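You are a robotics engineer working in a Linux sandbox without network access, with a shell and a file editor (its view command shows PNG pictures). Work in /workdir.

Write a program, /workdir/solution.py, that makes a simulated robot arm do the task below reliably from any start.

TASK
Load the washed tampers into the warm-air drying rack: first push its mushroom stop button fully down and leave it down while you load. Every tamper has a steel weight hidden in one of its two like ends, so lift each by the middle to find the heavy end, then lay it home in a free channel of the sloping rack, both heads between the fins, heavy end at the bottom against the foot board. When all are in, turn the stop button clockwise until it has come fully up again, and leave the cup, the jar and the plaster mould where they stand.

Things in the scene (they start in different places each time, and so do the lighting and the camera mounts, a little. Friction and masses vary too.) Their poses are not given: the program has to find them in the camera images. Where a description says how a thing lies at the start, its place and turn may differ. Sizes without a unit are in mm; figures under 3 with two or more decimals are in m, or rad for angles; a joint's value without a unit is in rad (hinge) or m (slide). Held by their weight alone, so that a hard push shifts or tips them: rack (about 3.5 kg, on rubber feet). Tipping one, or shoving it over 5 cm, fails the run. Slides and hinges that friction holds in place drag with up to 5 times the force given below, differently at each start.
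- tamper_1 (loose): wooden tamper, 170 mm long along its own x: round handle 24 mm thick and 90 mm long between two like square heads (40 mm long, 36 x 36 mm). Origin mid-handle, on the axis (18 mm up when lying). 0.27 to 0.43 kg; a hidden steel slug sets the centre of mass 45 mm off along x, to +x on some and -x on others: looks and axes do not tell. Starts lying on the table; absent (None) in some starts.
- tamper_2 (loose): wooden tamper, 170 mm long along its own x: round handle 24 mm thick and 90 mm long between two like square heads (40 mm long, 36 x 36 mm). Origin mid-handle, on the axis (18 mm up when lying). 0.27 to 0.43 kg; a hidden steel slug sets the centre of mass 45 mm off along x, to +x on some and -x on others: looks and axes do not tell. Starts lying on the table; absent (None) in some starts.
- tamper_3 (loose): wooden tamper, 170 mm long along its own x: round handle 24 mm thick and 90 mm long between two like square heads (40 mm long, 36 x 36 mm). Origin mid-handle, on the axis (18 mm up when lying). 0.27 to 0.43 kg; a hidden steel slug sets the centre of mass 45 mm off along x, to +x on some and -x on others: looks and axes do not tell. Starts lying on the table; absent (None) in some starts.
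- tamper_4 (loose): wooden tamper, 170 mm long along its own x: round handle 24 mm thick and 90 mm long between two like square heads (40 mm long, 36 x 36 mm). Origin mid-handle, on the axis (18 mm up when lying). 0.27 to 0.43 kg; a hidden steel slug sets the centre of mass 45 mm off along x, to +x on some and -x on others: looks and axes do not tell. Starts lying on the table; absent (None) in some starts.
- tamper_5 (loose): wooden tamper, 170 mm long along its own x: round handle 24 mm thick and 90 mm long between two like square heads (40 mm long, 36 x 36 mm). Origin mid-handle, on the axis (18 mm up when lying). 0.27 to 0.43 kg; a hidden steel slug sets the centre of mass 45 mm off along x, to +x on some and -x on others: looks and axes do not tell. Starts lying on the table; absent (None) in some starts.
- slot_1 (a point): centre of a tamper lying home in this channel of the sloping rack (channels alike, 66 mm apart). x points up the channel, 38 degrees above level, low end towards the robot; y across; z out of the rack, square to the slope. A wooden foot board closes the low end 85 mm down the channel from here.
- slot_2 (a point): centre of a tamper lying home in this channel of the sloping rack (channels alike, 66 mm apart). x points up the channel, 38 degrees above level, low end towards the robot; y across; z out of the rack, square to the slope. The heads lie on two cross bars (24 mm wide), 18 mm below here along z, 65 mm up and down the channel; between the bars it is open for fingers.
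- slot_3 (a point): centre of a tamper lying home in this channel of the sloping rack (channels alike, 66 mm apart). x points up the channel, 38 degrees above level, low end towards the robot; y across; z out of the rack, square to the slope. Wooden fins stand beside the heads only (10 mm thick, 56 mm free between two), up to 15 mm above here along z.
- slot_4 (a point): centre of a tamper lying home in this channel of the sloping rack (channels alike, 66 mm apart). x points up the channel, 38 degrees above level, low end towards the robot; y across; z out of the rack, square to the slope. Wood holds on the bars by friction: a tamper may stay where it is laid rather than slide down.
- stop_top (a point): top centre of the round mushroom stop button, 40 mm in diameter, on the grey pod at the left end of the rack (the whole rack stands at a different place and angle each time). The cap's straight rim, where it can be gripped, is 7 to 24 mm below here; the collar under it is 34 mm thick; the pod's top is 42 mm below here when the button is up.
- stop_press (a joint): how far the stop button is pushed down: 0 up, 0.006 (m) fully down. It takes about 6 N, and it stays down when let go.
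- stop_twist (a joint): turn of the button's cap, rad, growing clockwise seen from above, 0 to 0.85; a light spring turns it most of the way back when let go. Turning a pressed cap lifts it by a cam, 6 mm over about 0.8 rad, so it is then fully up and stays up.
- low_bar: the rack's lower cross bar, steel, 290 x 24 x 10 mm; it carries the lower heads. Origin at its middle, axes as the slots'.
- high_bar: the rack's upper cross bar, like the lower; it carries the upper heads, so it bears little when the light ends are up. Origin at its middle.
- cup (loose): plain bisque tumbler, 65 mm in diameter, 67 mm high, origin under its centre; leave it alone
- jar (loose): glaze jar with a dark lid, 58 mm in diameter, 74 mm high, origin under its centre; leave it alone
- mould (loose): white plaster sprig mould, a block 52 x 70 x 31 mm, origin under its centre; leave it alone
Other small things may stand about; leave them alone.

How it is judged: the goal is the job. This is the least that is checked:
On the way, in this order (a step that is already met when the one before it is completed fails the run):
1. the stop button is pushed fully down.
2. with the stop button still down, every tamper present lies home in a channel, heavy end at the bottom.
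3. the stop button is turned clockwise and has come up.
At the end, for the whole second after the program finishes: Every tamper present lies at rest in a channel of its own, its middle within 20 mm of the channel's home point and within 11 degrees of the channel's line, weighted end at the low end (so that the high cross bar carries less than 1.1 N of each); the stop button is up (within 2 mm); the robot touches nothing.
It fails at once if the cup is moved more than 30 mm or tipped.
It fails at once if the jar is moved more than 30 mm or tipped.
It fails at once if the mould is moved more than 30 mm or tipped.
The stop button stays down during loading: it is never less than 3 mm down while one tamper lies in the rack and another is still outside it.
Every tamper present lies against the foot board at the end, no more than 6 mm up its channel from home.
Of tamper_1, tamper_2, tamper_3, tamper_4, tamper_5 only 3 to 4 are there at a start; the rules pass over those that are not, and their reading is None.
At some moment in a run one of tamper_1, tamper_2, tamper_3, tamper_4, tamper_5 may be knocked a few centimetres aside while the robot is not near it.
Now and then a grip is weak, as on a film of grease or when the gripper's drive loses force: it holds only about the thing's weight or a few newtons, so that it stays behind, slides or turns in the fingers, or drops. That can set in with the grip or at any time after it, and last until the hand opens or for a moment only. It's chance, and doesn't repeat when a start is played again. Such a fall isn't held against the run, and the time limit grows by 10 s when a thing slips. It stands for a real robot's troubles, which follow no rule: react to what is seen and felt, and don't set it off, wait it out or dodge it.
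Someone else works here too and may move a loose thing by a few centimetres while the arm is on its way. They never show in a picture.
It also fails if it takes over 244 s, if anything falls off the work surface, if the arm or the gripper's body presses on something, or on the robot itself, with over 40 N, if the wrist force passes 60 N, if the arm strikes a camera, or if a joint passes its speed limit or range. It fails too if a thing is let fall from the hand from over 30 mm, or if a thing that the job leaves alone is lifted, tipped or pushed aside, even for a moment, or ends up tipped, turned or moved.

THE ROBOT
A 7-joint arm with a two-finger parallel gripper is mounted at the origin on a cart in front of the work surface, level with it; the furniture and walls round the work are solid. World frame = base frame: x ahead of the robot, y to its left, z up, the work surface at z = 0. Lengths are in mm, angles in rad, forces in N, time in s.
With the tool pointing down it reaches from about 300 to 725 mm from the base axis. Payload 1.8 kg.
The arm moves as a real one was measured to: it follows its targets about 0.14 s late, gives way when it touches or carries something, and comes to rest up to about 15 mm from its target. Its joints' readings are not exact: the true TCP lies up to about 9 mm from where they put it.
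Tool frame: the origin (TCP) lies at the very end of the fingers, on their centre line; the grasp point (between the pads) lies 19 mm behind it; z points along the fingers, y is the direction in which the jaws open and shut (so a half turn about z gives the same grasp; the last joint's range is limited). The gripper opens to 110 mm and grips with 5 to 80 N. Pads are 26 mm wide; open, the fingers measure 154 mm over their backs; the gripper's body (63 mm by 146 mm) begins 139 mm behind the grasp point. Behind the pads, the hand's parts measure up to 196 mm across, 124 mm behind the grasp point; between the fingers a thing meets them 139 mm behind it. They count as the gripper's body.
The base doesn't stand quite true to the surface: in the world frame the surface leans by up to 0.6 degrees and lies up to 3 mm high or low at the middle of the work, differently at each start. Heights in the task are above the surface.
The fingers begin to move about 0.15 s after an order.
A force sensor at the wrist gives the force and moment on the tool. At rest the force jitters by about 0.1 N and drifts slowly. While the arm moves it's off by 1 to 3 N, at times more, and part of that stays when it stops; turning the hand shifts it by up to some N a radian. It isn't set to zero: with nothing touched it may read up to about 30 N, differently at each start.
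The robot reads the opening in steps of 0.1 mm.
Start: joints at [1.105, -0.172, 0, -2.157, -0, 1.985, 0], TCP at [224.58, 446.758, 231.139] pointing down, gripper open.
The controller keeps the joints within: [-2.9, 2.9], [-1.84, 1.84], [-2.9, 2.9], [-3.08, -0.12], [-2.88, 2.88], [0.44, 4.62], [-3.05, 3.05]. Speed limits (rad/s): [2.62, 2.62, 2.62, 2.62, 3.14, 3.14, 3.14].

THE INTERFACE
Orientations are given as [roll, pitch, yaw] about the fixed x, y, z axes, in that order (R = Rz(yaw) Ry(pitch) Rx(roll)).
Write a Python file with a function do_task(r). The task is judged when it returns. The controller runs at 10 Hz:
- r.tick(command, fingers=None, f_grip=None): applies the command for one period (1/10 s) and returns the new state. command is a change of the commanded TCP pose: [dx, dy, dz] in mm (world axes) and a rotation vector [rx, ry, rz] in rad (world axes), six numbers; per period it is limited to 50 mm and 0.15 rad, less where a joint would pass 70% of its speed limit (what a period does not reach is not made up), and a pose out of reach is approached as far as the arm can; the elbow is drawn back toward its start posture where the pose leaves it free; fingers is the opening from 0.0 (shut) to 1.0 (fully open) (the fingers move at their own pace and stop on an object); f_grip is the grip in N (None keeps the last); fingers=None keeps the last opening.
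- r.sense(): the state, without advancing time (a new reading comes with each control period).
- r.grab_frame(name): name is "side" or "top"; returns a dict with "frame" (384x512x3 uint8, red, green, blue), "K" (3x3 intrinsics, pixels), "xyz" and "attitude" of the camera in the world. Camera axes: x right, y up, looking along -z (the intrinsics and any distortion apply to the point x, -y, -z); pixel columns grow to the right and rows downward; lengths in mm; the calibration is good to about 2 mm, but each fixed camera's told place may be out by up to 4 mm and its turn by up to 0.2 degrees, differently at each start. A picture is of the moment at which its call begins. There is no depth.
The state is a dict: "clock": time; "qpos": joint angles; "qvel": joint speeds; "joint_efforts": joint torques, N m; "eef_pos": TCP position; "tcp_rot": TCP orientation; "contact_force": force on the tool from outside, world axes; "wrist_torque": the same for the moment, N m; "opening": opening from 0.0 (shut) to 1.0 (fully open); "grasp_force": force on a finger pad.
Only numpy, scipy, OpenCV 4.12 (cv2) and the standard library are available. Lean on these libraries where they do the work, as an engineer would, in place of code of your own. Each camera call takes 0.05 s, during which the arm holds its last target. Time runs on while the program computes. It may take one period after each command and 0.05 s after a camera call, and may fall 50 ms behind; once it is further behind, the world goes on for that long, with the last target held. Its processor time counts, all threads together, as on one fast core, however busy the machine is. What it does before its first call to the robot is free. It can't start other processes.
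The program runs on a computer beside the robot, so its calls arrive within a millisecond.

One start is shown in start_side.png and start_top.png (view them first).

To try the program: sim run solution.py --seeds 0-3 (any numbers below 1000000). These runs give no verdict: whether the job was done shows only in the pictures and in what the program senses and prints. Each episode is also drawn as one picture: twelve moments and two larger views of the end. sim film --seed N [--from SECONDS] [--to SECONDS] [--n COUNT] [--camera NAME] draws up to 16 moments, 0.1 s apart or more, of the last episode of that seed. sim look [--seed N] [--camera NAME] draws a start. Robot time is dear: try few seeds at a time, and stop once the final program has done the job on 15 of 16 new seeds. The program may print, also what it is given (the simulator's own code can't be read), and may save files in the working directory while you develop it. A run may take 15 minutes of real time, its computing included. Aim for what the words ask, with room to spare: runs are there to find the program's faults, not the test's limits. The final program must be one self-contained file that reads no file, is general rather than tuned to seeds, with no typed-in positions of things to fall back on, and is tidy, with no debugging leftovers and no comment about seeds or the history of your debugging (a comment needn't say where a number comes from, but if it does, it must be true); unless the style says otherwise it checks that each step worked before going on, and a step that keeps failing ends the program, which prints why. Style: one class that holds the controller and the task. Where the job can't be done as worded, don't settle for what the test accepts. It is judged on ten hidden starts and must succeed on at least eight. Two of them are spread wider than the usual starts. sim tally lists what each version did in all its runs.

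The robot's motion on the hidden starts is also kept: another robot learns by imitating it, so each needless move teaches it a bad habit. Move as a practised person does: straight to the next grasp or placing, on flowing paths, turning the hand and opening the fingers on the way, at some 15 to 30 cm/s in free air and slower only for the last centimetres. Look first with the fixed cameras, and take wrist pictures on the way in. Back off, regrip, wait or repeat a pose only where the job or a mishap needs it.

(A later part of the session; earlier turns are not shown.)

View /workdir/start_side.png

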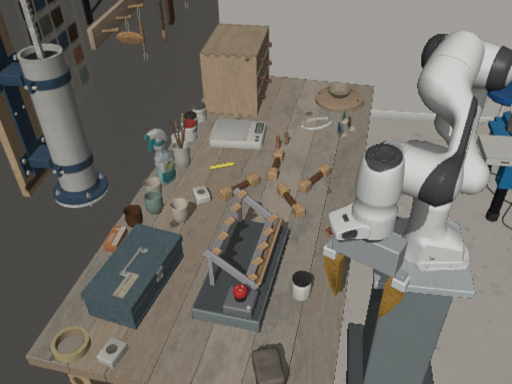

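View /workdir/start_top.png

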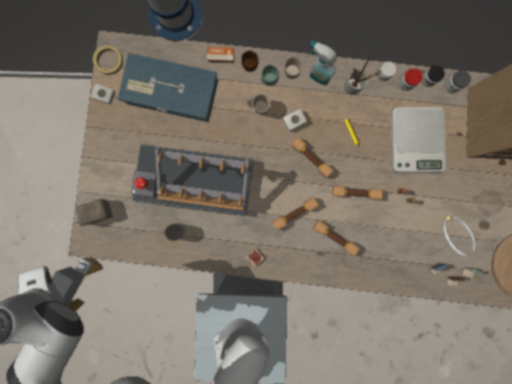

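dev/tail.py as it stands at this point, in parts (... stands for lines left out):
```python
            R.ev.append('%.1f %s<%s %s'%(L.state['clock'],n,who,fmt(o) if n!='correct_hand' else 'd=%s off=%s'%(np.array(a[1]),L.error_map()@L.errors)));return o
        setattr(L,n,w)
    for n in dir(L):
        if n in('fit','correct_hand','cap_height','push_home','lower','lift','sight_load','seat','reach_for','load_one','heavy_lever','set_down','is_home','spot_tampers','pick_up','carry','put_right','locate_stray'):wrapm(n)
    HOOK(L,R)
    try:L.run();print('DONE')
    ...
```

```bash
cd /workdir; cp solution.py dev/v1.py; python3 - <<'E'
s=open('solution.py').read()
def rep(a,b):
    global s
    assert s.count(a)==1,a
    s=s.replace(a,b)
def between(a,b,new):
    global s
    i=s.index(a);j=s.index(b,i) if b else len(s);s=s[:i]+new+s[j:]
rep('''joint goes) and is then swung about a level axis.  Places are kept''','''joint goes) and is then swung about a level axis.  A tamper's spot is (x, y, z, yaw, incline).
Places are kept''')
rep('''Places are kept in the frame the cameras see;
the error of the arm's own readings is estimated from sightings of the fingers.''','''Places are kept in the frame the cameras see; the error of the arm's own readings is estimated
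from sightings of the fingers.''')
rep("LAG = 0.14\n","CAMERA_TIME = 0.05\nLAG = 0.15\nJOINT_SPEED = 1.3\nWRIST_RANGE = 2.7           # how far a grasp may turn the last joint\n")
rep("FOLDED_REACH = 200.0        # least distance from shoulder to wrist","WRIST_REACH = (200.0, 712.0)    # least and greatest distance from shoulder to wrist")
rep("GRIP_DEPTH = 15.0 ","GRIP_DEPTH = 16.0 ")
rep("TRIES = 4\n","TAMPER_WEIGHT = 3.4\nTRIES = 4\nTIME_LIMIT = 225.0\n")
rep('''def wrist_reach(pose):
    """Distance from shoulder to wrist for a pose, with the elbow up."""
    axis = attitude(pose)[:, 2]
    flange = pose[:3] - TOOL_LENGTH * axis - LINKS[0][1] * UP
    along = flange @ axis
    return np.hypot(along, np.sqrt(flange @ flange - along ** 2) - LINKS[6][0])
''','''def in_reach(pose):
    """Whether the arm, elbow up, can fold or stretch far enough for a pose."""
    axis = attitude(pose)[:, 2]
    flange = pose[:3] - TOOL_LENGTH * axis - LINKS[0][1] * UP
    along = flange @ axis
    return WRIST_REACH[0] < np.hypot(along, np.sqrt(flange @ flange - along ** 2) - LINKS[6][0]) < WRIST_REACH[1]


def azimuth(place):
    return np.arctan2(place[1], place[0])


def spot_axes(spot):
    return turn(UP * spot[3]) @ turn([0, -spot[4], 0])


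def apart(spot, other):
    return np.linalg.norm(spot[:2] - other[:2])
''')
rep('''def scatter(''','''def tamper_shape(spot):
    return placed(TAMPER, spot_axes(spot), spot[:3])


def scatter(''')
rep('''def plan_view(view, height, cell=4.0):
    """The picture laid on a level plane within the arm's reach: places and their tints."""
    places = np.stack(np.meshgrid(np.arange(120, 880, cell), np.arange(-720, 640, cell), height,
                                  indexing="ij"), -1)[:, :, 0]
    pixels = project(view, places).astype(np.float32)
    image = cv2.remap(view.image, pixels, None, cv2.INTER_LINEAR, borderMode=cv2.BORDER_REPLICATE)
    hidden = cv2.remap(view.arm.astype(np.uint8), pixels, None, cv2.INTER_NEAREST, borderValue=1) > 0
    return places, cv2.GaussianBlur(tints(image), (0, 0), 0.8), hidden
''','''def sample(view, picture, points):
    """A picture's values at an array of points."""
    pixels = project(view, points.reshape(len(points), -1, 3)).astype(np.float32)
    values = cv2.remap(np.float32(picture), pixels, None, cv2.INTER_LINEAR, borderMode=cv2.BORDER_REPLICATE)
    return values.reshape(points.shape[:-1] + picture.shape[2:])


def plan_view(view, picture, height):
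    """A picture laid on a level plane that covers the arm's reach: the places and their tints."""
    places = np.stack(np.meshgrid(np.arange(120, 880, CELL), np.arange(-720, 640, CELL), height,
                                  indexing="ij"), -1)[:, :, 0]
    return places, cv2.GaussianBlur(tints(sample(view, picture, places)), (0, 0), 0.8)
''')
rep("SUBPIXELS = 4\n","SUBPIXELS = 4\nCELL = 4.0\n")
rep('''        self.rack_shape = []
        self.loaded = []
        self.lying = []
''','''        self.held_up = 0.0
        # The scene, as the pictures show it.
        self.rack_shape = self.homes = self.slot_axes = self.rack_yaw = self.button = self.cap_up = None
        self.axis_level = AXIS_HEIGHT
        self.count = 0
        self.loaded = []
        self.lying = []
        self.clutter = np.zeros((0, 3))
        # The grip in progress.
        self.empty_moments = []
        self.snug_opening = 0.0
''')
rep("        self.target = pose\n\n","        self.target = pose\n        self.held_up = 0.0\n\n")
between("        done = 0.0\n","    def move(",'''        done = 0.0
        # A move that ends at speed leaves its last fraction of a period to the next one.
        while along[-1] - done > 0.7 * PERIOD * min(now, end_speed):
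            ahead = along > done
            braking = ACCELERATION * PERIOD / 2
            allowed = np.sqrt((limits[ahead] + braking) ** 2 + 2 * ACCELERATION * (along[ahead] - done)) - braking
            k = np.argmax(ahead)
            easy = JOINT_SPEED * lengths[k - 1] / (self.joint_travel(pose_change(path[k - 1], path[k])) + 1e-9)
            now = max(min(now + ACCELERATION * PERIOD, allowed.min(), speed, max(easy, 2 * CREEP)), 10.0)
            done = min(done + now * (PERIOD + min(self.held_up, CAMERA_TIME)), along[-1])
            self.step(np.array([np.interp(done, along, column) for column in path.T]), **orders)
            yield along[-1] - done

    def joint_travel(self, change):
        """The most that any joint must turn for a small change of pose."""
        origins, axes = joint_frames(self.state["qpos"])
        jacobian = np.c_[np.cross(axes, self.state["eef_pos"] - origins), axes].T
        return np.abs(np.linalg.lstsq(jacobian, change, rcond=None)[0][:6]).max()

''')
between("    def obstacles(","    @staticmethod\n    def clearance",'''    def rack_and_load(self):
        return self.rack_shape + [solid for channel in self.loaded for solid in tamper_shape(self.home_spot(channel))]

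''')
rep("tree = self.obstacles()\n","tree = cKDTree(scatter(self.rack_and_load(), 14))\n")
rep("        frame = self.robot.grab_frame(name)\n","        frame = self.robot.grab_frame(name)\n        self.held_up += CAMERA_TIME\n")
between("    def look_round(","    def learn_colours",'''    def remember(self, view):
        """Renew the camera's backdrop where the arm is not in the way."""
        self.backdrop[view.name] = np.where(view.arm[..., None], self.backdrop.get(view.name, view.image), view.image)
        return view

    def look_round(self):
        return [self.remember(self.look(name)) for name in ("top", "side")]

    def look_on_the_way(self, moves, within):
        """Finish a move, taking both pictures once it is within a distance of its end."""
        names, views = ["top", "side"], []
        for left in moves:
            if left < within and names:
                views.append(self.look(names.pop(0)))
        return views + [self.look(name) for name in names]

''')
rep('''        places, tint, hidden = plan_view(views[0], BUTTON[2] - 8)
        count, _, stats, centres = cv2.connectedComponentsWithStats(((tint[..., 1] > 11) & ~hidden).astype(np.uint8))
        warmth = tints(views[0].image)[..., 0]
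''','''        top = views[0]
        places, tint = plan_view(top, top.image, BUTTON[2] - 8)
        count, _, stats, centres = cv2.connectedComponentsWithStats((tint[..., 1] > 11).astype(np.uint8))
        warmth = np.ascontiguousarray(tints(top.image)[..., 0])
''')
rep('''[cv2.remap(warmth, project(views[0], points @ turn(UP * yaw).T + origin)[None].astype(np.float32),
                                        None, cv2.INTER_LINEAR).mean() for points in (board, base)]''','''[sample(top, warmth, points @ turn(UP * yaw).T + origin).mean() for points in (board, base)]''')
between("    def home_shape(","    def cap_height",'''    def home_spot(self, channel):
        return np.r_[self.homes[channel], self.rack_yaw, SLOPE]

    def over_rack(self, place, margin=0):
        x, y, _ = turn(-UP * self.rack_yaw) @ (place[:3] - np.mean(self.homes, axis=0))
        return abs(x) < 100 + margin and -155 - margin < y < 245 + margin

''')
between("    def spot_tampers(","    # ------------------------------------------------------------ the stop button",'''    def spot_tampers(self, view):
        """Rough spots of the tampers on the table: a red-brown bar between two pale, warm heads."""
        places, tint = plan_view(view, view.image, self.axis_level + 4)
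        inside = (np.hypot(places[..., 0], places[..., 1]) < 830) & (sample(view, view.arm, places) < 0.5)
        cells = np.argwhere(inside & (tint[..., 1] > np.median(tint[::4, ::4, 1]) + 2.2))
        yaws = np.arange(36) * np.pi / 36

        def around(points):
            offsets = np.array([complex(*point) for point in points])[:, None] * np.exp(1j * yaws) / CELL
            rows = np.clip(cells[:, 0, None] + np.round(offsets.real).astype(int)[:, None], 0, tint.shape[0] - 1)
            columns = np.clip(cells[:, 1, None] + np.round(offsets.imag).astype(int)[:, None], 0, tint.shape[1] - 1)
            return tint[rows, columns]

        handle = around([(-18, 0), (0, 0), (18, 0)])
        heads = around(product((-74, -60, 60, 74), (-6, 6)))
        beside = np.median(around(product((-14, 0, 14), (-34, 34))), axis=0)
        score = np.minimum.reduce([(handle[..., 1].min(0) - np.maximum(heads[..., 1].max(0), beside[..., 1])) / 1.5,
                                   (heads[..., 2].min(0) - handle[..., 2].max(0)) / 0.3,
                                   heads[..., 0].min(0) - beside[..., 0] + 0.7])
        found = []
        for k in np.argsort(-score.max(1)):
            if score[k].max() < 1:
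                break
            spot = np.r_[places[tuple(cells[k])][:2], self.axis_level, yaws[score[k].argmax()], 0]
            if all(apart(spot, other) > 35 for other in found):
                found.append(spot)
        return [spot for spot in found if not self.over_rack(spot)]

    def neighbours(self, spot):
        return [solid for other in self.lying if apart(spot, other) > 35 for solid in tamper_shape(other)]

    def out_of_sight(self, view, others=()):
        """Pixels in which the arm, the rack or other tampers may hide the table."""
        return view.arm | silhouette(view, [*self.rack_and_load(), *others], 1)

    def refine_tamper(self, views, spot, free=(0, 1, 3)):
        """Exact spot of a tamper on the table, and whether the pictures bear it out."""
        basis, others = np.eye(5)[list(free)], self.neighbours(spot)
        change, shares = self.fit(views, lambda view, change: far_first(view, tamper_shape(spot + change @ basis)),
                                  basis @ (10, 10, 7, 0.15, 0.15), lambda view: self.out_of_sight(view, others))
        return spot + change @ basis, all(part > 0.5 for share in shares.values() for part in share.values())

    def share_in_sight(self, view, spot):
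        outline = silhouette(view, tamper_shape(spot))
        return 1 - np.sum(outline & self.out_of_sight(view)) / max(outline.sum(), 1)

    def find_tampers(self, views):
        """Count and place the tampers at the start, and learn their colours and the table's height."""
        def learn():
            shape = [solid for spot in self.lying for solid in tamper_shape(spot)]
            for view in views:
                self.learn_colours(view, far_first(view, shape), dict(TAMPER), self.out_of_sight(view))

        self.lying = self.spot_tampers(views[0])
        self.count = len(self.lying)
        if not 0 < self.count <= len(CHANNELS):
            raise RuntimeError(f"{self.count} tampers are to be seen")
        learn()
        self.lying = [self.refine_tamper(views, spot, (0, 1, 2, 3))[0] for spot in self.lying]
        learn()
        weights = [self.share_in_sight(views[1], spot) ** 2 + 0.01 for spot in self.lying]
        self.axis_level = np.average([spot[2] for spot in self.lying], weights=weights)
        for spot in self.lying:
            spot[2] = self.axis_level

    def survey(self, top):
        """Bring the list of tampers on the table up to date, and note what else stands about."""
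        seen = self.spot_tampers(top)
        covered = [spot for spot in self.lying
                   if self.share_in_sight(top, spot) < 0.8 and all(apart(spot, other) > 50 for other in seen)]
        self.lying = seen + covered
        self.lying = [self.refine_tamper([top], spot)[0] for spot in seen] + covered
        places, tint = plan_view(top, self.backdrop["top"], 25)
        usual = np.median(tint[::4, ::4][np.hypot(places[::4, ::4, 0] - 500, places[::4, ::4, 1] + 250) < 300], axis=0)
        strange = (tint[..., 0] < 0.62 * usual[0]) | (tint[..., 2] > usual[2] + 0.8)
        self.clutter = places[::2, ::2][strange[::2, ::2]]

    def is_home(self, views, channel):
        """Whether the pictures show a tamper lying in a channel, against the foot board."""
        home = self.home_spot(channel)
        others = [solid for other in self.loaded if other != channel for solid in tamper_shape(self.home_spot(other))]
        fittings = [solid for solid in self.rack_shape if solid[0] != "wood"]
        fins = [solid for solid in self.rack_shape if solid[0] == "wood"]

        def shape_at(view, change):
            tamper = tamper_shape(home + np.r_[self.slot_axes @ change[:3], change[3], 0])
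            return fittings + far_first(view, fins + tamper + others)

        change, shares = self.fit(views, shape_at, (7, 7, 5, 0.08), lambda view: view.arm,
                                  framed=lambda _: tamper_shape(home))
        there = len(shares) == 2 and all(share.get(part, 1) > 0.6 for share in shares.values() for part in dict(TAMPER))
        return there and change[0] < 4 and abs(change[1]) < 14 and abs(change[2]) < 6

    def sight_fingers(self, view):
        """Correct the hand's place, across the line of sight, from one picture of the fingers."""
        ray = view.hand[:3] - view.position
        across = np.linalg.svd(ray[None])[2][1:]
        shape = far_first(view, placed(hand_shape(view.opening), attitude(view.hand), view.hand[:3]))
        tips = [("finger", box((-14, 14), (-view.opening / 2 - 20, view.opening / 2 + 20), (-50, 0)))]
        tips = placed(tips, attitude(view.hand), view.hand[:3])
        self.learn_colours(view, shape, ("finger", "body"), view.links)
        change, shares = self.fit([view], lambda _, change: placed(shape, np.eye(3), change @ across), (10, 10),
                                  framed=lambda _: tips, on_backdrop=True)
        if shares.get(view.name, {}).get("finger", 0) > 0.75 and np.linalg.norm(change) < 22:
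            self.correct_hand(across, change, 1.2)

    def sight_load(self, views, hold):
        """How the tamper sits in the fingers, or None if it is not seen there; corrects the hand's place.

        A hold gives the tamper's centre and axes in the tool frame, x towards its light end."""
        def hold_at(guess, change):
            return SimpleNamespace(axes=turn([0, change[5], 0]) @ guess.axes,
                                   centre=guess.centre + (change[3], 0, change[4]))

        def held_shape(view, held, shift=0):
            shape = hand_shape(view.opening + 3) + placed(TAMPER, held.axes, held.centre)
            return far_first(view, placed(shape, attitude(view.hand), view.hand[:3] + shift))

        for view in views:
            self.learn_colours(view, held_shape(view, hold), ("finger", "body"), view.links)
        # If it is not where it was, it has most likely swung and slid towards its heavy end.
        for swing, slide in ((0, 0), (0.3, 8), (0.6, 8), (0.6, 25), (0.9, 15)):
            axes = hold.axes @ turn([0, -swing, 0])
            guess = SimpleNamespace(axes=axes, centre=hold.centre - slide * axes[:, 0])
            change, shares = self.fit(views, lambda view, change: held_shape(view, hold_at(guess, change), change[:3]),
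                                      (7, 7, 7, 10, 10, 0.15), on_backdrop=True,
                                      framed=lambda shape: [solid for solid in shape if solid[0] == "head"])
            if len(shares) == 2 and all(share.get(part, 1) > 0.75 for share in shares.values() for part in dict(TAMPER)):
                self.correct_hand(np.eye(3), change[:3], 0.7)
                return hold_at(guess, change)
        return None

    def locate_stray(self, views):
        """Spot of a tamper that lies or stands anyhow in or beside the rack, or None."""
        known = [solid for spot in self.lying for solid in tamper_shape(spot)]
        known += [solid for solid in self.rack_and_load() if solid[0] in dict(TAMPER)]
        middle = np.mean(self.homes, axis=0) * (1, 1, 0)
        centres = middle + box(np.arange(-200, 201, 8), np.arange(-330, 301, 8), np.arange(16, 210, 8))
        maps = []
        for view in views:
            unknown = view.arm | silhouette(view, known, 1) if known else view.arm
            seen, palette = tints(view.image)[..., :2], self.palette[view.name]
            near = [np.linalg.norm(seen - tints(np.float32(palette[part]))[:2], axis=-1) for part in ("handle", "head")]
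            maps.append([np.where(unknown, 0.4, np.exp(-(distance / 2) ** 2)) for distance in near])
        likely = sum(sample(view, np.maximum(handle, 0.3 * head), centres.reshape(-1, 25, 3)).ravel()
                     for view, (handle, head) in zip(views, maps))
        centres = centres[np.argsort(-likely)[:400]]
        angles = [(yaw, incline) for incline in np.arange(0, 1.6, 0.17)
                  for yaw in np.arange(0, 2 * np.pi, 0.17 / max(np.cos(incline), 0.1))]
        directions = np.array([spot_axes((0, 0, 0, *pair))[:, 0] for pair in angles])
        score = 0
        for view, (handle, head) in zip(views, maps):
            for distance in (-76, -55, -28, -12, 12, 28, 55, 76):
                score += sample(view, handle if abs(distance) < 40 else head, centres[:, None] + distance * directions)
        score[centres[:, 2, None] - 85 * directions[:, 2] < -8] = 0
        k, j = np.unravel_index(np.argmax(score), score.shape)
        spot = np.r_[centres[k], angles[j]]
        scene = self.rack_and_load()

        def shape_at(view, change):
            return scene[:1] + far_first(view, scene[1:] + tamper_shape(spot + change))

        for _ in range(2):
            change, shares = self.fit(views, shape_at, (10, 10, 10, 0.15, 0.15), lambda view: view.arm,
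                                      framed=lambda _: tamper_shape(spot))
            spot = spot + change
        return spot if shares and all(share.get("head", 0) > 0.6 for share in shares.values()) else None

''')
between("    def press_button(","    def push_home",'''    def approach_button(self, poses, end_speed, **orders):
        sighted = False
        for left in self.travel(poses, end_speed, **orders):
            if left < 45 and not sighted:
                self.sight_fingers(self.look("side"))
                sighted = True

    def press_button(self):
        top = np.r_[self.button, 0, 0, azimuth(self.button)]
        for _ in range(TRIES):
            self.approach_button(self.route(shifted(top, 16 * UP), least_rise=0), CREEP, opening=0, grip=40)
            self.step(shifted(self.target, -UP * CREEP * PERIOD))
            rest = self.resting_force()
            while self.target[2] > top[2] - 25:
                self.step(shifted(self.target, -UP * CREEP * PERIOD))
                if self.state["contact_force"][2] - rest[2] > (4 if self.hand()[2] < top[2] + 8 else 8):
                    break
            early = self.hand()[2] - top[2]
            pressed = abs(early) < 12 and self.push_home(rest)
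            self.ease_off()
            if pressed:
                return
            self.move([shifted(top, 60 * UP)])
            if self.cap_height(self.look("side")) < self.cap_up - BUTTON_TRAVEL + 1:
                return
        raise RuntimeError("the stop button would not go down")

''')
between("    def push_home",None,'''    def push_home(self, rest):
        """Press until the button has gone its travel and stands against a rising force."""
        start, trace = self.hand()[2], []
        for _ in range(30):
            self.step(shifted(self.target, -6 * UP), yielding=[UP])
            force = self.state["contact_force"][2] - rest[2]
            depth = start - self.hand()[2] - 0.05 * force
            trace.append((depth, force))
            if depth > BUTTON_TRAVEL + 6:
                return False
            stalled = any(depth - before < 0.4 and force - earlier > 4 for before, earlier in trace[-4:])
            if (stalled and depth > BUTTON_TRAVEL - 2.5) or force > 40:
                if depth < BUTTON_TRAVEL - 3.5:
                    return False
                self.correct_hand(UP, self.button[2] - BUTTON_TRAVEL - (start - depth), 1.5)
                return True
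        return False

    def release_button(self):
        twist = 0.98
        yaws = self.rack_yaw + twist / 2 + np.pi / 2 * np.arange(-2, 3)
        yaws = [yaw for yaw in yaws if -WRIST_RANGE < azimuth(self.button) - yaw < WRIST_RANGE - twist]
        for _ in range(TRIES):
            yaw = min(yaws, key=lambda yaw: abs(yaw - self.target[5]))
            rim = np.r_[self.button - (BUTTON_TRAVEL + 22) * UP, 0, 0, yaw]
            self.approach_button(self.route(shifted(rim, 45 * UP), least_drop=40), 2.5 * CREEP, opening=64)
            if self.lower(rim):
                self.close(30)
                if self.opening() > 30:
                    self.move([self.target + (0, 0, BUTTON_TRAVEL, 0, 0, -twist)], yielding=np.eye(3))
                    self.wait(1, yielding=np.eye(3))
                self.wait(3, opening=64, yielding=np.eye(3))
            self.ease_off()
            self.move([shifted(self.target, 85 * UP)])
            if self.cap_height(self.look("side")) > self.cap_up - 2:
                return
        raise RuntimeError("the stop button would not come up")

    # ------------------------------------------------------------ picking up

    def lower(self, goal):
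        """Bring the open fingers down round a thing; False if they land on something early."""
        rest, inward = self.resting_force(), attitude(goal)[:, 2]
        self.empty_moments = [self.moment()]
        for _ in chain(self.travel([shifted(goal, -8 * inward)], CREEP, 2.5 * CREEP), self.travel([goal], 0, CREEP)):
            left = (goal - self.hand())[:3] @ inward
            if (rest - self.state["contact_force"]) @ inward > (7 if left > 8 else 4):
                self.ease_off()
                return left < 8
            self.empty_moments.append(self.moment())
        return True

    def close(self, grip):
        self.wait(1, opening=0, grip=grip)
        self.wait(2, yielding=np.eye(3))
        for _ in range(3):
            if self.state["grasp_force"] > 0.8 * grip:
                break
            self.wait(1, yielding=np.eye(3))
        self.snug_opening = self.opening()

    def moment(self, weight=0.0):
        """The moment at the wrist, without the part that comes of the hand's tilt."""
        axis = attitude(self.hand())[:, 2]
        return 1000 * self.state["wrist_torque"] - (HAND_MOMENT + SENSOR_ARM * weight) * np.cross(UP, axis)

    def holding(self):
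        return self.opening() > 8

    def slipping(self):
        return abs(self.opening() - self.snug_opening) > 0.8 or self.state["grasp_force"] < 0.6 * GRIP_FORCE

    def half_turned_yaw(self, channel):
        """The half turn from the rack's yaw, made the way round that the last joint has room for."""
        return self.rack_yaw + (np.pi if azimuth(self.homes[channel]) > self.rack_yaw - 0.05 else -np.pi)

    def choose_grasp(self, spot, channel, leans=(0.0,), slides=(0, 10, -10)):
        """Pose and opening for a tamper that keep the hand clear of its neighbours.

        A lean tips the hand about the jaws' axis, its back towards the end that the spot's x points at."""
        tree = cKDTree(np.vstack([scatter(self.rack_and_load() + self.neighbours(spot), 12), self.clutter]))
        axes = spot_axes(spot)
        ends = np.array([self.rack_yaw, self.half_turned_yaw(channel)])
        yaws = [yaw for yaw in wrap(spot[3]) + np.pi * np.arange(-2, 3) if abs(azimuth(spot) - yaw) < WRIST_RANGE]
        yaw = min(yaws, key=lambda yaw: abs(yaw - self.target[5]) + 2 * np.abs(yaw - ends).mean())
        upright = axes @ turn(UP * (yaw - spot[3])) @ TOOL_DOWN
        best = None
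        for lean, roll, slide, narrowing in product(leans, (0, 0.08, -0.08, 0.16, -0.16), slides, (0, 8)):
            penalty = 35 * abs(roll) + 10 * abs(lean - leans[0]) + 0.2 * abs(slide - slides[0]) + 0.5 * narrowing
            if best and best.worth >= 14 - penalty:
                continue
            opening = (52 if abs(slide) < 45 else 64) - narrowing
            rotation = turn(axes[:, 1] * lean) @ turn(axes[:, 0] * roll) @ upright
            depth = GRIP_DEPTH - abs(roll) * opening / 2 - 9 * min(abs(lean), 0.6)
            pose = make_pose(spot[:3] + slide * axes[:, 0] + depth * rotation[:, 2], rotation, yaw)
            room = self.clearance(tree, scatter(hand_shape(opening), 22), [pose, shifted(pose, -25 * rotation[:, 2])])
            worth = min(room, 14) - penalty - 100 * (not in_reach(pose))
            if best is None or worth > best.worth:
                best = SimpleNamespace(pose=pose, opening=opening, worth=worth,
                                       entry=shifted(pose, -45 * rotation[:, 2]))
        return best

    def reach_for(self, spot, channel):
        """Travel to just above a tamper, watching it on the way; its spot and grasp, or None if it is lost."""
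        for _ in range(TRIES):
            grasp = self.choose_grasp(spot, channel)
            checks = [150, 30]
            for left in self.travel(self.route(grasp.entry), 2.5 * CREEP, opening=grasp.opening):
                if not checks or left > checks[0]:
                    continue
                checks = [distance for distance in checks if distance < left]
                view = self.look("side")
                if not checks:
                    self.sight_fingers(view)
                seen = self.follow_tamper(view, spot)
                if seen is None:
                    return None
                change = seen - spot
                if np.linalg.norm(change * (1, 1, 0, 65, 0)) > 11:
                    self.lying = [seen] + [other for other in self.lying if apart(spot, other) > 35]
                    spot = seen
                    break
                if not checks:
                    grasp.pose = grasp.pose + np.r_[change[:3], 0, 0, change[3]]
                    spot = seen
            else:
                return spot, grasp
        return None

    def follow_tamper(self, view, spot):
        """Where a picture shows the tamper that was at a spot; None if it is gone."""
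        seen, there = self.refine_tamper([view], spot)
        if there and apart(seen, spot) > 11:
            seen, there = self.refine_tamper([view], seen)
        if there and self.share_in_sight(view, seen) > 0.55:
            return seen
        if there and np.linalg.norm((seen - spot) * (1, 1, 0, 65, 0)) < 14:
            return spot
        for other in sorted(self.spot_tampers(view), key=lambda other: apart(spot, other)):
            if apart(spot, other) < 100 and all(apart(other, known) > 35 or apart(spot, known) < 35 for known in self.lying):
                return self.refine_tamper([view], other)[0]
        return None

    def lift(self, spot):
        """Lift the gripped tamper straight up and feel which end is the heavy one; returns the hold."""
        start, axes = self.hand(), spot_axes(spot)
        rotation, aside = attitude(start), np.zeros(3)
        if len(self.clutter):
            outline = scatter(tamper_shape(spot), 6) * (1, 1, 0)
            gaps, nearest = cKDTree(self.clutter * (1, 1, 0)).query(outline)
            if 0 < gaps.min() < 14:
                aside = (outline[gaps.argmin()] - self.clutter[nearest[gaps.argmin()]] * (1, 1, 0)) * 5 / gaps.min()
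        self.ease_off()
        moments = []
        for _ in self.travel([shifted(self.target, aside + rise * UP) for rise in (8, 75)], 4 * CREEP, 4 * CREEP):
            if self.hand()[2] > start[2] + 8:
                moments.append(self.moment(TAMPER_WEIGHT))
        while len(moments) < 3:
            self.step(shifted(self.target, 10 * UP))
            moments.append(self.moment(TAMPER_WEIGHT))
        if self.heavy_lever(spot, start, moments) > 0:
            axes = axes @ turn(UP * np.pi)
        axes = rotation.T @ axes
        squared = turn(-UP * wrap(np.arctan2(axes[1, 0], axes[0, 0]), np.pi)) if abs(axes[2, 0]) < 0.8 else np.eye(3)
        return SimpleNamespace(axes=squared @ axes, centre=rotation.T @ (spot[:3] - start[:3]) * (1, 0, 1))

    def heavy_lever(self, spot, gripped_at, moments):
        """How far the centre of mass lies from a tamper's middle, along the spot's yaw."""
        level = turn(UP * spot[3])
        moment = np.mean(moments, axis=0) - np.median(self.empty_moments[-5:], axis=0)
        return moment @ level[:, 1] / TAMPER_WEIGHT - (spot[:3] - gripped_at[:3]) @ level[:, 0]

    def pick_up(self, spot, grasp):
        """Grip and lift a tamper from just above it; the hold, or None if the grip did not take."""
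        if not self.lower(grasp.pose):
            return None
        self.close(GRIP_FORCE)
        self.look_round()
        if self.slipping() or not self.holding():
            self.open_and_rise(grasp.opening)
            return None
        self.lying = [other for other in self.lying if apart(spot, other) > 35]
        return self.lift(spot)

    def open_and_rise(self, opening):
        self.wait(3, opening=opening, yielding=np.eye(3))
        self.ease_off()
        self.move([shifted(self.target, -45 * attitude(self.target)[:, 2])], end_speed=3 * CREEP)

    def regrip(self, spot, grasp, hold, channel):
        """Put the tamper back and take it with the hand leaning, so that a near channel is in reach."""
        spot = np.r_[spot[:3], azimuth(attitude(grasp.pose) @ hold.axes[:, 0]), 0]
        for lean in (0.2, 0.35, 0.5):
            leaning = SimpleNamespace(axes=hold.axes @ turn([0, -lean, 0]), centre=hold.centre)
            if in_reach(self.laying_pose(channel, leaning, -3)):
                break
        self.lower(shifted(grasp.pose, UP))
        self.wait(3, opening=grasp.opening, yielding=np.eye(3))
        self.ease_off()
        grasp = self.choose_grasp(spot, channel, (lean,))
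        self.move([shifted(self.target, 15 * UP), shifted(grasp.pose, -20 * attitude(grasp.pose)[:, 2])],
                  end_speed=CREEP, opening=grasp.opening)
        return self.pick_up(spot, grasp)

    # ------------------------------------------------------------ laying in the rack

    def laying_pose(self, channel, hold, along=0.0, above=0.0):
        """Pose that holds the tamper a way up its channel and out of the rack."""
        rotation = self.slot_axes @ hold.axes.T
        position = self.homes[channel] + self.slot_axes @ (along, 0, above) - rotation @ hold.centre
        return make_pose(position, rotation, (self.rack_yaw + self.half_turned_yaw(channel)) / 2)

    def can_lay(self, channel, hold):
        pose = self.laying_pose(channel, hold)
        tree = cKDTree(scatter(self.rack_shape, 6))
        return self.clearance(tree, scatter(hand_shape(RELEASE_OPENING), 8), [pose]) > 3

    def carry(self, channel, hold):
        """Bring the tamper over its channel; the hold as seen there, or None if it cannot be laid."""
        def moves():
            hover = self.laying_pose(channel, hold, 36, 56)
            for left in self.travel(self.route(hover, placed(TAMPER, hold.axes, hold.centre), least_drop=35), 2 * CREEP):
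                if self.slipping():
                    return
                yield left

        views = self.look_on_the_way(moves(), 40)
        if self.slipping():
            return self.steady_after_slip(channel, hold)
        seen = self.sight_load(views, hold)
        if seen is None or seen.axes[:, 0] @ hold.axes[:, 0] > np.cos(0.15):
            return seen
        return self.steady_after_slip(channel, seen)

    def steady_after_slip(self, channel, hold):
        """Over the rack the channel is the nearest safe place: see how the tamper hangs now, and line it up."""
        if not self.over_rack(self.target, -20):
            return None
        self.ease_off()
        self.move([shifted(self.target, UP * np.clip(self.homes[channel][2] + 75 - self.target[2], 10, 60))])
        for _ in range(TRIES):
            self.wait(1)
            self.snug_opening = self.opening()
            hold = self.sight_load([self.look("top"), self.look("side")], hold) if self.holding() else None
            if hold is None or not self.can_lay(channel, hold):
                return None
            hover = self.laying_pose(channel, hold, 36, 56)
            if np.linalg.norm(pose_change(self.target, hover) * (1, 1, 1, 100, 100, 100)) < 15:
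                return hold
            self.move(self.route(hover, placed(TAMPER, hold.axes, hold.centre), 5, 10))
        return None

    def seat(self, channel, hold):
        """Lower the tamper on to the bars and push it against the foot board; False if it does not get there.

        The arm can be very stiff square to the slope, so that way goes by sight and not by force."""
        up_channel, _, out = self.slot_axes.T
        home, self.snug_opening = self.laying_pose(channel, hold), self.opening()
        rest = self.resting_force()
        for _ in self.travel([self.laying_pose(channel, hold, 8, 12)], CREEP, 2.5 * CREEP):
            if abs(self.opening() - self.snug_opening) > 0.8 or np.linalg.norm(self.state["contact_force"] - rest) > 9:
                return False
        rest = self.resting_force()
        for _ in range(20):
            force = self.state["contact_force"] - rest
            along, _, above = (self.hand() - home)[:3] @ self.slot_axes
            aim = (self.target - home)[:3] @ out
            on_bars = above < 2.5 or force @ out > 4
            on_board = force @ up_channel > (3 if along < 3 else 9) or along < -4
            if (on_bars and on_board) or np.linalg.norm(force) > 20 or not self.holding():
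                break
            sink = 0 if on_bars else np.clip(aim - 1, 0, 3)
            yielding = [direction for direction, near in ((up_channel, along < 2), (out, on_bars)) if near]
            self.step(shifted(self.target, -sink * out - 3 * (not on_board) * up_channel), yielding=yielding or None)
        return self.holding() and along < 12 and above < 10

    def withdraw(self):
        """Let go in a channel and draw the fingers out; returns pictures taken on the way."""
        self.wait(2, opening=RELEASE_OPENING, yielding=np.eye(3))
        self.ease_off()
        self.wait(1, yielding=np.eye(3))
        clear = shifted(self.target, -32 * attitude(self.target)[:, 2] + 10 * UP)
        moves = self.travel([clear, shifted(clear, 45 * UP)], 4 * CREEP)
        return [self.remember(view) for view in self.look_on_the_way(moves, 40)]

    # ------------------------------------------------------------ mishaps

    def free_place(self, heavy):
        """The nearest place on the table with room for a tamper whose heavy end points a given way."""
        taken = scatter(self.rack_shape + [solid for spot in self.lying for solid in tamper_shape(spot)], 12)
        tree = cKDTree(np.vstack([taken, self.clutter])[:, :2])
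        places = np.array([(radius * np.cos(angle), radius * np.sin(angle))
                           for radius in range(400, 641, 20) for angle in np.arange(-1.0, 1.0, 0.04)])
        lengthwise = np.linspace(-85, 115, 9)[:, None, None] * heavy[:2]
        room = tree.query(places + lengthwise)[0].min(0)
        worth = np.minimum(room, 75) - 0.05 * np.linalg.norm(places - self.target[:2], axis=1)
        return np.r_[places[worth.argmax()], self.axis_level - GRIP_DEPTH]

    def set_down(self, hold):
        """Lay a tamper that may hang askew on the table, swinging it flat about its lower end."""
        yaw = self.target[5]
        heavy = turn(UP * yaw)[:, 0] * -np.sign(hold.axes[0, 0])
        flat = np.r_[self.free_place(heavy), 0, 0, yaw]
        length = 85 + abs(hold.centre[0]) if abs(hold.axes[2, 0]) < 0.8 else 150
        arc = [shifted(flat, length * ((1 - np.cos(angle)) * heavy + np.sin(angle) * UP))
               for angle in np.linspace(np.arcsin(min(abs(hold.axes[2, 0]) + 0.85, 1)), 0, 6)]
        hanging = [("head", box((-70, 70), (-18, 18), (0, length + 15)))]
        for _ in self.travel(self.route(shifted(arc[0], 35 * UP), hanging), 2 * CREEP):
            if not self.holding():
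                return
        rest, grip = self.resting_force(), None
        for _ in self.travel(arc, speed=2 * CREEP):
            push = self.state["contact_force"][2] - rest[2]
            if push > 15 or not self.holding():
                break
            if push > 2.5 and grip is None:
                grip = 8
                self.wait(1, grip=grip)
        self.open_and_rise(52)

    def take_stock(self):
        """After a mishap, look until every tamper is accounted for; returns one that is in the rack anyhow."""
        beside = turn(UP * self.rack_yaw) @ (-40, -330, 0) + self.homes[-1]
        for place in (None, beside, np.mean(self.homes, axis=0)):
            if place is None:
                self.move([shifted(self.target, UP * max(150 - self.target[2], 20))], opening=52)
            else:
                self.move(self.route(np.r_[place[:2], 260, 0, 0, self.target[5] / 2], least_rise=10, least_drop=0))
            views = self.look_round()
            self.lying = [spot for spot in self.lying if self.share_in_sight(views[0], spot) < 0.8]
            self.survey(views[0])
            if len(self.lying) + len(self.loaded) >= self.count:
                return None
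            if place is beside:
                stray = self.locate_stray(views)
                if stray is not None:
                    return stray
        raise RuntimeError("a tamper is nowhere to be seen")

    # ------------------------------------------------------------ the job

    def next_channel(self):
        """Channels fill from the far side, so that no tamper is carried over another."""
        free = [channel for channel in range(len(CHANNELS)) if channel not in self.loaded]
        return free[0]

    def fetch(self, channel):
        """Pick up the nearest tamper on the table so that it can go into a channel; the hold or None."""
        reached = self.reach_for(min(self.lying, key=lambda spot: apart(spot, self.target)), channel)
        hold = reached and self.pick_up(*reached)
        if hold and not self.slipping() and not in_reach(self.laying_pose(channel, hold)):
            return self.regrip(*reached, hold, channel)
        return hold

    def fetch_stray(self, spot, channel):
        """Take a fallen tamper out of the rack, by its handle or, if it stands steeply, by its upper head."""
        if spot[4] < 0:
            spot = spot * (1, 1, 1, 1, -1) + (0, 0, 0, np.pi, 0)
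        if spot[4] < 1.0:
            grasp = self.choose_grasp(spot, channel, np.linspace(0, spot[4], 4), (0, 10, -10, 20, -20))
        else:
            grasp = self.choose_grasp(spot, channel, (spot[4], spot[4] - 0.3), (65,))
        if grasp.worth < -20:
            raise RuntimeError("a fallen tamper is out of reach")
        self.move(self.route(grasp.entry), end_speed=CREEP, opening=grasp.opening)
        return self.pick_up(spot, grasp)

    def lay(self, channel, hold):
        """Take a lifted tamper to its channel; whether it is seen to lie home there."""
        upright = abs(hold.axes[2, 0]) > 0.8
        seen = None if self.slipping() or upright else self.carry(channel, hold)
        for _ in range(2):
            if seen is None:
                break
            if self.seat(channel, seen):
                views = self.withdraw()
                self.survey(views[0])
                return self.is_home(views, channel)
            seen = self.steady_after_slip(channel, seen)
        if self.holding():
            self.set_down(hold)
        return False

    def run(self):
        views = self.look_round()
        self.find_rack(views)
        self.cap_up = self.cap_height(views[1])
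        self.find_tampers(views)
        self.survey(views[0])
        self.press_button()
        stray, mishaps = None, 0
        while len(self.loaded) < self.count:
            channel = self.next_channel()
            hold = None
            if stray is not None:
                hold = self.fetch_stray(stray, channel)
            elif self.lying:
                hold = self.fetch(channel)
            stray = None
            if hold and self.lay(channel, hold):
                self.loaded.append(channel)
                continue
            mishaps += 1
            if mishaps > 2 * TRIES or self.state["clock"] > TIME_LIMIT:
                raise RuntimeError("a tamper would not go into the rack")
            stray = self.take_stock()
        self.release_button()


def do_task(r):
    try:
        RackLoader(r).run()
    except RuntimeError as trouble:
        print("Stopped:", trouble)
''')
rep("from itertools import product","from itertools import chain, product")
rep("        chain = [*origins","        joints = [*origins");rep("zip(chain, chain[1:])","zip(joints, joints[1:])")
rep("HAND_MOMENT = 2260.0 ","SENSOR_ARM = 330.0          # from the wrist sensor to the fingertips\nHAND_MOMENT = 2260.0 ")
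open('solution.py','w').write(s)
E
sed -i "s/'put_right',/'steady_after_slip','regrip','take_stock','follow_tamper','free_place',/" dev/tail.py
dev/go.sh 1-4; cd dev; for i in 1 2 3 4; do python3 show.py $i | grep -v "fit<\(find\|refine\|cap\|sight_f\)\|spot_t\|follow\|correct_hand<sight\|reach_for\|lower\|lift<\|carry<\|pick_up<"; done
```

```text
seed 1: ran (51.86 s, 0.51 s of it while the program computed) {'wrist_N': 28.81, 'joint_speed': 0.7}; upsets: ['tamper_4 knocked at 35.9 s'] DONE
seed 2: ran (57.33 s, 0.53 s of it while the program computed) {'wrist_N': 23.45, 'joint_speed': 0.54}; upsets: ['rack was moved 19 mm at 10.8 s', 'tamper_5 knocked at 47.8 s'] Stopped: a tamper would not go into the rack
seed 3: ran (80.37 s, 1.47 s of it while the program computed) {'wrist_N': 26.62, 'joint_speed': 0.61}; upsets: ['tamper_1 was moved 25 mm at 4.9 s', 'tamper_5 knocked at 29.9 s'] DONE
seed 4: ran (58.42 s, 0.57 s of it while the program computed) {'wrist_N': 17.68, 'joint_speed': 0.71} DONE pics/film_27_1.png pics/film_27_2.png pics/film_27_3.png pics/film_27_4.png
4 run

0.0 cap_height<run -1.55
3.2 correct_hand<push_home d=-3.2029372252397934 off=[-2.2 -4.1 -1.9]
3.2 push_home<press_button True
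7.3 heavy_lever<lift -68.28
9.5 fit<sight_load ([-3.3  1.7  0.5 -5.6  1.4  0. ], {top:{head:0.97 handle:1.00 finger:0.90 body:0.80} side:{head:0.97 finger:0.98 handle:1.00 body:0.98}})
9.5 sight_load<carry hold[ -7.1   0.  -13.6] pitch 0.0
10.0 seat<lay False
10.8 fit<sight_load ([-1.6 -1.8  4.   1.1 -0.5  0. ], {top:{head:0.97 handle:0.98 finger:0.91 body:0.96} side:{head:0.99 finger:1.00 handle:0.93 body:0.99}})
10.8 sight_load<steady_after_slip hold[ -5.9   0.  -14.1] pitch -0.1
11.3 fit<sight_load ([-0.6  1.8 -7.2 -0.7 -0.5 -0. ], {top:{head:0.97 handle:1.00 finger:0.87 body:0.96} side:{head:0.97 finger:0.99 handle:0.95 body:0.98}})
11.3 sight_load<steady_after_slip hold[ -6.6   0.  -14.6] pitch 0.7
11.3 steady_after_slip<lay hold[ -6.6   0.  -14.6] pitch 0.7
13.6 seat<lay True
15.0 fit<is_home ([ 0.9 -0.4  0.8  0. ], {top:{base:1.00 steel:1.00 wood:0.89 head:0.98} side:{base:1.00 steel:1.00 wood:0.57 head:0.99}})
15.0 is_home<lay True
19.2 heavy_lever<lift -67.74
21.2 fit<sight_load ([-1.1  2.   2.3 -5.3  4.4 -0. ], {top:{head:0.99 handle:1.00 finger:0.92 body:0.97} side:{head:0.98 finger:0.98 handle:1.00 body:0.99}})
21.2 sight_load<carry hold[ -7.    0.  -11.2] pitch 1.0
22.6 seat<lay True
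23.9 fit<is_home ([ 0.2 -4.8  1.   0. ], {top:{base:1.00 steel:1.00 wood:0.95 head:0.97} side:{base:0.99 steel:1.00 wood:0.58 head:0.99 handle:0.92}})
23.9 is_home<lay True
28.0 heavy_lever<lift -48.59
30.1 fit<sight_load ([-1.2  0.2  0.8 -1.9  1.9  0. ], {top:{head:0.97 handle:0.92 finger:0.93 body:0.97} side:{head:0.98 finger:0.99 handle:0.87 body:0.95}})
30.1 sight_load<carry hold[ -0.7   0.  -13.7] pitch -0.9
32.2 seat<lay True
33.0 fit<is_home ([ 0.8  0.9  1.4 -0. ], {top:{base:1.00 steel:1.00 wood:0.89 head:0.98 handle:0.94} side:{base:1.00 steel:1.00 wood:0.77 head:0.98 handle:0.86}})
33.0 is_home<lay True
37.0 heavy_lever<lift -51.96
38.7 fit<sight_load ([-0.9  0.8  0.4 -2.8  1.8 -0. ], {top:{head:0.99 handle:0.97 finger:0.87 body:0.84} side:{head:0.97 finger:0.99 handle:0.93 body:0.97}})
38.7 sight_load<carry hold[ -2.6   0.  -13.1] pitch 1.6
40.4 seat<lay True
41.6 fit<is_home ([ 1.3 -1.3  3.4 -0. ], {top:{base:0.97 steel:1.00 wood:0.86 head:0.99 handle:0.93} side:{base:0.96 wood:0.79 head:0.97 handle:0.94}})
41.6 is_home<lay True
46.4 cap_height<release_button -3.63
50.5 cap_height<release_button -2.63
0.0 cap_height<run -0.29
3.2 correct_hand<push_home d=-4.915170826704227 off=[ 2.  -2.  -4.8]
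3.2 push_home<press_button True
5.6 take_stock<run None
8.5 heavy_lever<lift 40.76
10.5 fit<sight_load ([-2.9  1.9  3.5 -2.3 -2.9  0. ], {top:{head:0.94 finger:0.87 handle:0.92 body:0.72} side:{head:0.99 finger:1.00 handle:0.98 body:0.93}})
10.5 sight_load<carry hold[ -1.    0.  -12.5] pitch 0.1
12.3 seat<lay False
13.0 fit<sight_load ([-0.4 -0.3  5.5  0.8  0.6 -0. ], {top:{head:0.88 finger:0.88 handle:0.88 body:0.94} side:{head:0.99 finger:1.00 handle:0.98 body:0.92}})
13.0 sight_load<steady_after_slip hold[ -0.2   0.  -11.9] pitch 0.1
13.5 fit<sight_load ([-1.7  1.2 -5.7  1.2 -1.6  0. ], {top:{head:0.84 finger:0.83 handle:0.92 body:0.99} side:{head:0.98 finger:1.00 handle:0.98 body:0.92}})
13.5 sight_load<steady_after_slip hold[  1.    0.  -13.5] pitch -0.5
13.5 steady_after_slip<lay hold[  1.    0.  -13.5] pitch -0.5
15.1 seat<lay False
15.8 fit<sight_load ([ 0.6 -0.4  3.4 -1.7  0.2 -0.1], {top:{head:0.88 finger:0.87 handle:0.91 body:0.98} side:{head:0.99 finger:1.00 handle:0.97 body:0.94}})
15.8 sight_load<steady_after_slip hold[ -0.7   0.  -13.4] pitch 4.8
15.8 steady_after_slip<lay hold[ -0.7   0.  -13.4] pitch 4.8
15.8 free_place<set_down [498.4 -40.   -6.9]
20.0 set_down<lay None
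21.9 take_stock<run None
24.9 heavy_lever<lift -51.42
27.3 fit<sight_load ([-0.6 -0.7  1.3  0.5 -4.9 -0. ], {top:{head:0.93 finger:0.90 handle:0.91 body:0.99} side:{head:1.00 finger:1.00 handle:1.00 body:0.90}})
27.3 sight_load<carry hold[  0.    0.  -10.5] pitch 0.7
28.0 seat<lay False
28.6 fit<sight_load ([-0.5 -0.4  5.2 -0.7  1.   0. ], {top:{head:0.88 finger:0.86 handle:0.90 body:0.99} side:{head:1.00 finger:1.00 handle:1.00 body:0.91}})
28.6 sight_load<steady_after_slip hold[-0.6  0.  -9.5] pitch 0.1
29.1 fit<sight_load ([-0.1  1.1 -6.4  1.6 -1.9 -0. ], {top:{head:0.90 finger:0.84 handle:0.90 body:0.98} side:{head:1.00 finger:1.00 handle:0.98 body:0.91}})
29.1 sight_load<steady_after_slip hold[  1.    0.  -11.4] pitch 0.6
29.1 steady_after_slip<lay hold[  1.    0.  -11.4] pitch 0.6
30.6 seat<lay False
31.3 fit<sight_load ([ 0.1 -0.2  2.6 -0.6  0.4 -0.1], {top:{head:0.86 finger:0.85 handle:0.89 body:0.98} side:{head:1.00 finger:1.00 handle:0.98 body:0.91}})
31.3 sight_load<steady_after_slip hold[  0.4   0.  -11. ] pitch 5.4
31.3 steady_after_slip<lay hold[  0.4   0.  -11. ] pitch 5.4
31.3 free_place<set_down [ 406.7 -255.    -6.9]
36.8 set_down<lay None
38.3 fit<locate_stray ([  2.5 -44.3 -35.1  -0.1  -0.1], {top:{head:0.00} side:{head:1.00 handle:0.98}})
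38.3 fit<locate_stray ([-0.5 -9.5 -8.8 -0.  -0.1], {top:{} side:{head:1.00 handle:1.00}})
38.3 locate_stray<take_stock None
40.6 take_stock<run None
43.9 take_stock<run None
46.5 take_stock<run None
49.1 take_stock<run None
51.7 take_stock<run None
54.3 take_stock<run None
0.0 cap_height<run -1.09
3.4 correct_hand<push_home d=-3.997525195986242 off=[-0.8 -7.5 -0.3]
3.4 push_home<press_button True
8.3 heavy_lever<lift -70.07
10.7 fit<sight_load ([-3.4  0.6  1.1 -3.   4.7  0. ], {top:{head:0.94 finger:0.96 handle:0.97 body:0.87} side:{head:0.91 finger:0.99 handle:0.95 body:0.96}})
10.7 sight_load<carry hold[ -5.3   0.  -13.4] pitch -0.6
12.4 seat<lay True
13.4 fit<is_home ([-0.2  7.4  7.6 -0. ], {top:{base:1.00 steel:1.00 wood:0.82 head:0.99} side:{base:1.00 steel:1.00 wood:0.70 head:0.99 handle:1.00}})
13.4 is_home<lay False
16.1 fit<locate_stray ([10.8  1.   0.5  0.  -0.1], {top:{base:0.98 pod:1.00 wood:0.95 steel:0.58 head:1.00 handle:0.88} side:{base:1.00 wood:0.90 steel:0.93 head:0.99 handle:0.97 cap:0.00}})
16.1 fit<locate_stray ([-0. -0.  0. -0. -0.], {top:{base:0.99 pod:1.00 wood:0.92 steel:0.58 head:1.00 handle:0.88} side:{base:1.00 wood:0.90 steel:0.93 head:0.99 handle:0.97}})
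16.1 locate_stray<take_stock [529.9 284.9 136.5   0.    0.6]
16.1 take_stock<run [529.9 284.9 136.5   0.    0.6]
20.6 heavy_lever<lift -40.65
21.3 fit<sight_load ([-0.7  1.3  1.5 -1.3  1.3  0. ], {top:{head:0.97 finger:0.90 handle:0.97 body:0.94} side:{head:0.91 finger:0.99 handle:1.00 body:0.85}})
21.3 sight_load<carry hold[ -2.6   0.  -17.8] pitch -2.6
22.9 seat<lay True
23.8 fit<is_home ([-0.3  4.3  7.8 -0.1], {top:{base:1.00 steel:1.00 wood:0.90 head:0.99} side:{base:1.00 steel:1.00 wood:0.71 head:1.00 handle:1.00}})
23.8 is_home<lay False
26.5 fit<locate_stray ([ 2.6 -1.9 -6.1  0.  -0. ], {top:{base:0.99 pod:1.00 wood:0.91 steel:0.83 head:0.95 handle:0.94} side:{base:1.00 wood:0.90 steel:0.92 head:1.00 handle:0.96}})
26.5 fit<locate_stray ([ 0.2 -0.  -0.1  0.   0. ], {top:{base:0.99 pod:1.00 wood:0.90 steel:0.85 head:0.95 handle:0.93} side:{base:1.00 wood:0.90 steel:0.93 head:1.00 handle:0.97}})
26.5 locate_stray<take_stock [530.  282.  137.8   0.    0.7]
26.5 take_stock<run [530.  282.  137.8   0.    0.7]
30.8 heavy_lever<lift -20.02
31.4 fit<sight_load ([-0.5 -0.5  0.1 -2.5  1.9 -0. ], {top:{head:0.97 finger:0.92 handle:0.96 body:0.96} side:{head:0.93 finger:0.99 handle:1.00 body:0.98}})
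31.4 sight_load<carry hold[ -1.3   0.  -13.9] pitch 1.7
32.6 seat<lay True
33.5 fit<is_home ([-0.5  5.9  6.  -0. ], {top:{base:0.97 steel:1.00 wood:0.87 head:1.00} side:{base:1.00 steel:1.00 wood:0.64 head:0.99}})
33.5 is_home<lay True
37.9 heavy_lever<lift -74.93
40.1 fit<sight_load ([-1.2  0.3 -0.7 -0.6 -1.  -0. ], {top:{head:0.97 finger:0.92 handle:0.96 body:0.93} side:{head:0.90 finger:1.00 handle:0.91 body:0.97}})
40.1 sight_load<carry hold[ -3.5   0.  -14.3] pitch 1.2
41.4 seat<lay True
42.4 fit<is_home ([-1.   4.5  4.6  0. ], {top:{base:0.95 steel:1.00 wood:0.86 head:0.98} side:{base:1.00 steel:1.00 wood:0.75 head:1.00 handle:0.98}})
42.4 is_home<lay True
46.9 heavy_lever<lift -70.67
49.3 fit<sight_load ([-0.9  0.1 -1.6 -1.1  0.5  0. ], {top:{head:0.97 handle:1.00 finger:0.92 body:0.96} side:{head:0.94 finger:0.97 handle:0.97 body:0.96}})
49.3 sight_load<carry hold[ -3.5   0.  -15. ] pitch -0.6
49.8 seat<lay False
50.4 fit<sight_load ([-0.1 -0.8  1.6 -2.5  0.9 -0. ], {top:{head:0.98 handle:1.00 finger:0.96 body:0.94} side:{head:0.96 finger:0.98 handle:0.91 body:0.97}})
50.4 sight_load<steady_after_slip hold[ -6.    0.  -14.1] pitch -0.1
51.0 fit<sight_load ([-0.1 -0.1 -1.5 -0.  -1.2 -0. ], {top:{head:0.99 handle:1.00 finger:0.93 body:0.97} side:{head:0.93 finger:0.99 handle:0.98 body:0.97}})
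51.0 sight_load<steady_after_slip hold[ -6.    0.  -15.3] pitch 0.4
51.0 steady_after_slip<lay hold[ -6.    0.  -15.3] pitch 0.4
52.2 seat<lay True
53.3 fit<is_home ([-0.8  2.4  6.  -0. ], {top:{base:1.00 steel:1.00 wood:0.94 head:0.99} side:{base:1.00 steel:1.00 wood:0.83 head:1.00 handle:0.98}})
53.3 is_home<lay False
55.6 fit<locate_stray ([ 5.5  1.5 -1.5  0.  -0. ], {top:{base:0.99 wood:0.88 head:0.93 steel:1.00 handle:0.87} side:{base:0.98 wood:0.86 steel:0.59 head:0.99 handle:0.96}})
55.6 fit<locate_stray ([ 0. -0. -0. -0. -0.], {top:{base:0.99 wood:0.88 head:0.92 steel:1.00 handle:0.87} side:{base:0.99 wood:0.86 steel:0.58 head:0.99 handle:0.96}})
55.6 locate_stray<take_stock [532.6 149.5 134.5   0.    0.6]
55.6 take_stock<run [532.6 149.5 134.5   0.    0.6]
59.4 heavy_lever<lift 21.90
62.1 fit<sight_load ([0.5 0.2 1.1 5.5 1.5 0.1], {top:{head:0.93 handle:0.99 finger:0.97 body:0.72} side:{finger:1.00 head:0.93 handle:0.90 body:0.94}})
62.1 sight_load<carry hold[  4.4   0.  -15.1] pitch 3.8
63.7 seat<lay True
64.7 fit<is_home ([-1.   3.3  5.6 -0. ], {top:{base:1.00 steel:1.00 wood:0.93 head:0.99} side:{base:1.00 steel:1.00 wood:0.83 head:1.00 handle:0.98}})
64.7 is_home<lay True
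69.0 heavy_lever<lift -71.03
71.3 fit<sight_load ([-1.2  1.6  0.  -3.4  4.6 -0. ], {top:{head:0.99 handle:1.00 finger:0.91 body:0.96} side:{head:0.97 finger:0.98 handle:0.86 body:0.97}})
71.3 sight_load<carry hold[ -7.1   0.  -12.8] pitch 0.8
73.2 seat<lay True
74.1 fit<is_home ([-0.6  4.4  5.5 -0. ], {top:{steel:1.00 wood:0.88 head:0.98 handle:0.91} side:{base:1.00 wood:0.83 head:0.99 handle:0.98}})
74.1 is_home<lay True
79.0 cap_height<release_button -3.01
0.0 cap_height<run -0.92
3.0 correct_hand<push_home d=-4.835042705906602 off=[-2.8 -4.6 -4.3]
3.0 push_home<press_button True
7.3 heavy_lever<lift -53.78
9.3 fit<sight_load ([-3.5  0.9  1.9  3.6 -1.3 -0. ], {top:{head:0.94 finger:0.89 handle:0.95 body:0.76} side:{head:0.82 finger:0.99 handle:0.98 body:0.93}})
9.3 sight_load<carry hold[ -0.1   0.  -14.6] pitch 1.1
11.2 seat<lay True
12.0 fit<is_home ([-0.6 -2.4  2.2  0. ], {top:{base:1.00 steel:1.00 wood:0.82 head:0.94} side:{base:1.00 steel:1.00 cap:0.22 wood:0.80 head:1.00 handle:1.00}})
12.0 is_home<lay True
16.4 heavy_lever<lift 35.66
19.3 fit<sight_load ([-1.3 -0.7  0.4  0.8 -0.8  0. ], {top:{head:0.88 handle:0.99 finger:0.90 body:0.67} side:{finger:1.00 head:0.93 handle:0.95 body:0.96}})
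19.3 sight_load<carry hold[ -1.6   0.  -12.7] pitch 1.7
21.0 seat<lay True
21.9 fit<is_home ([-1.   0.4  2.1  0. ], {top:{base:1.00 wood:0.88 head:0.99} side:{base:1.00 steel:1.00 wood:0.90 head:1.00 handle:0.93}})
21.9 is_home<lay True
26.2 heavy_lever<lift 45.30
26.2 free_place<set_down [ 538.  -308.1    0.3]
29.5 set_down<lay None
31.3 fit<locate_stray ([  2.6 -32.5 -36.5  -0.2   0. ], {top:{head:0.30} side:{head:0.72 handle:0.64}})
31.3 fit<locate_stray ([-0.9 -0.9 -1.2  0.1 -0. ], {top:{head:0.31} side:{head:0.73 handle:0.59}})
31.3 locate_stray<take_stock None
33.6 take_stock<run None
37.6 heavy_lever<lift 66.20
39.6 fit<sight_load ([-1.5 -0.3 -0.1  3.1 -2.2 -0. ], {top:{head:0.97 handle:1.00 finger:0.90 body:0.68} side:{finger:1.00 head:0.89 handle:0.94 body:0.98}})
39.6 sight_load<carry hold[  5.2   0.  -14.2] pitch -1.0
41.2 seat<lay True
42.3 fit<is_home ([-1.2  5.2  1.9  0. ], {top:{base:1.00 wood:0.90 head:0.93} side:{base:1.00 steel:1.00 wood:0.99 head:1.00 handle:0.98}})
42.3 is_home<lay True
47.4 heavy_lever<lift 50.01
49.6 fit<sight_load ([-2.   0.6  1.8 -1.6 -0.2 -0. ], {top:{head:0.94 handle:1.00 finger:0.87 body:0.84} side:{head:0.97 finger:1.00 handle:0.86 body:0.93}})
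49.6 sight_load<carry hold[ -5.2   0.  -12.1] pitch 0.4
51.1 seat<lay True
52.2 fit<is_home ([-0.2  3.9  3.7 -0. ], {top:{base:1.00 wood:0.87 head:0.90 handle:0.74} side:{base:0.99 wood:0.95 head:0.98 handle:0.96}})
52.2 is_home<lay True
57.1 cap_height<release_button -2.04
```

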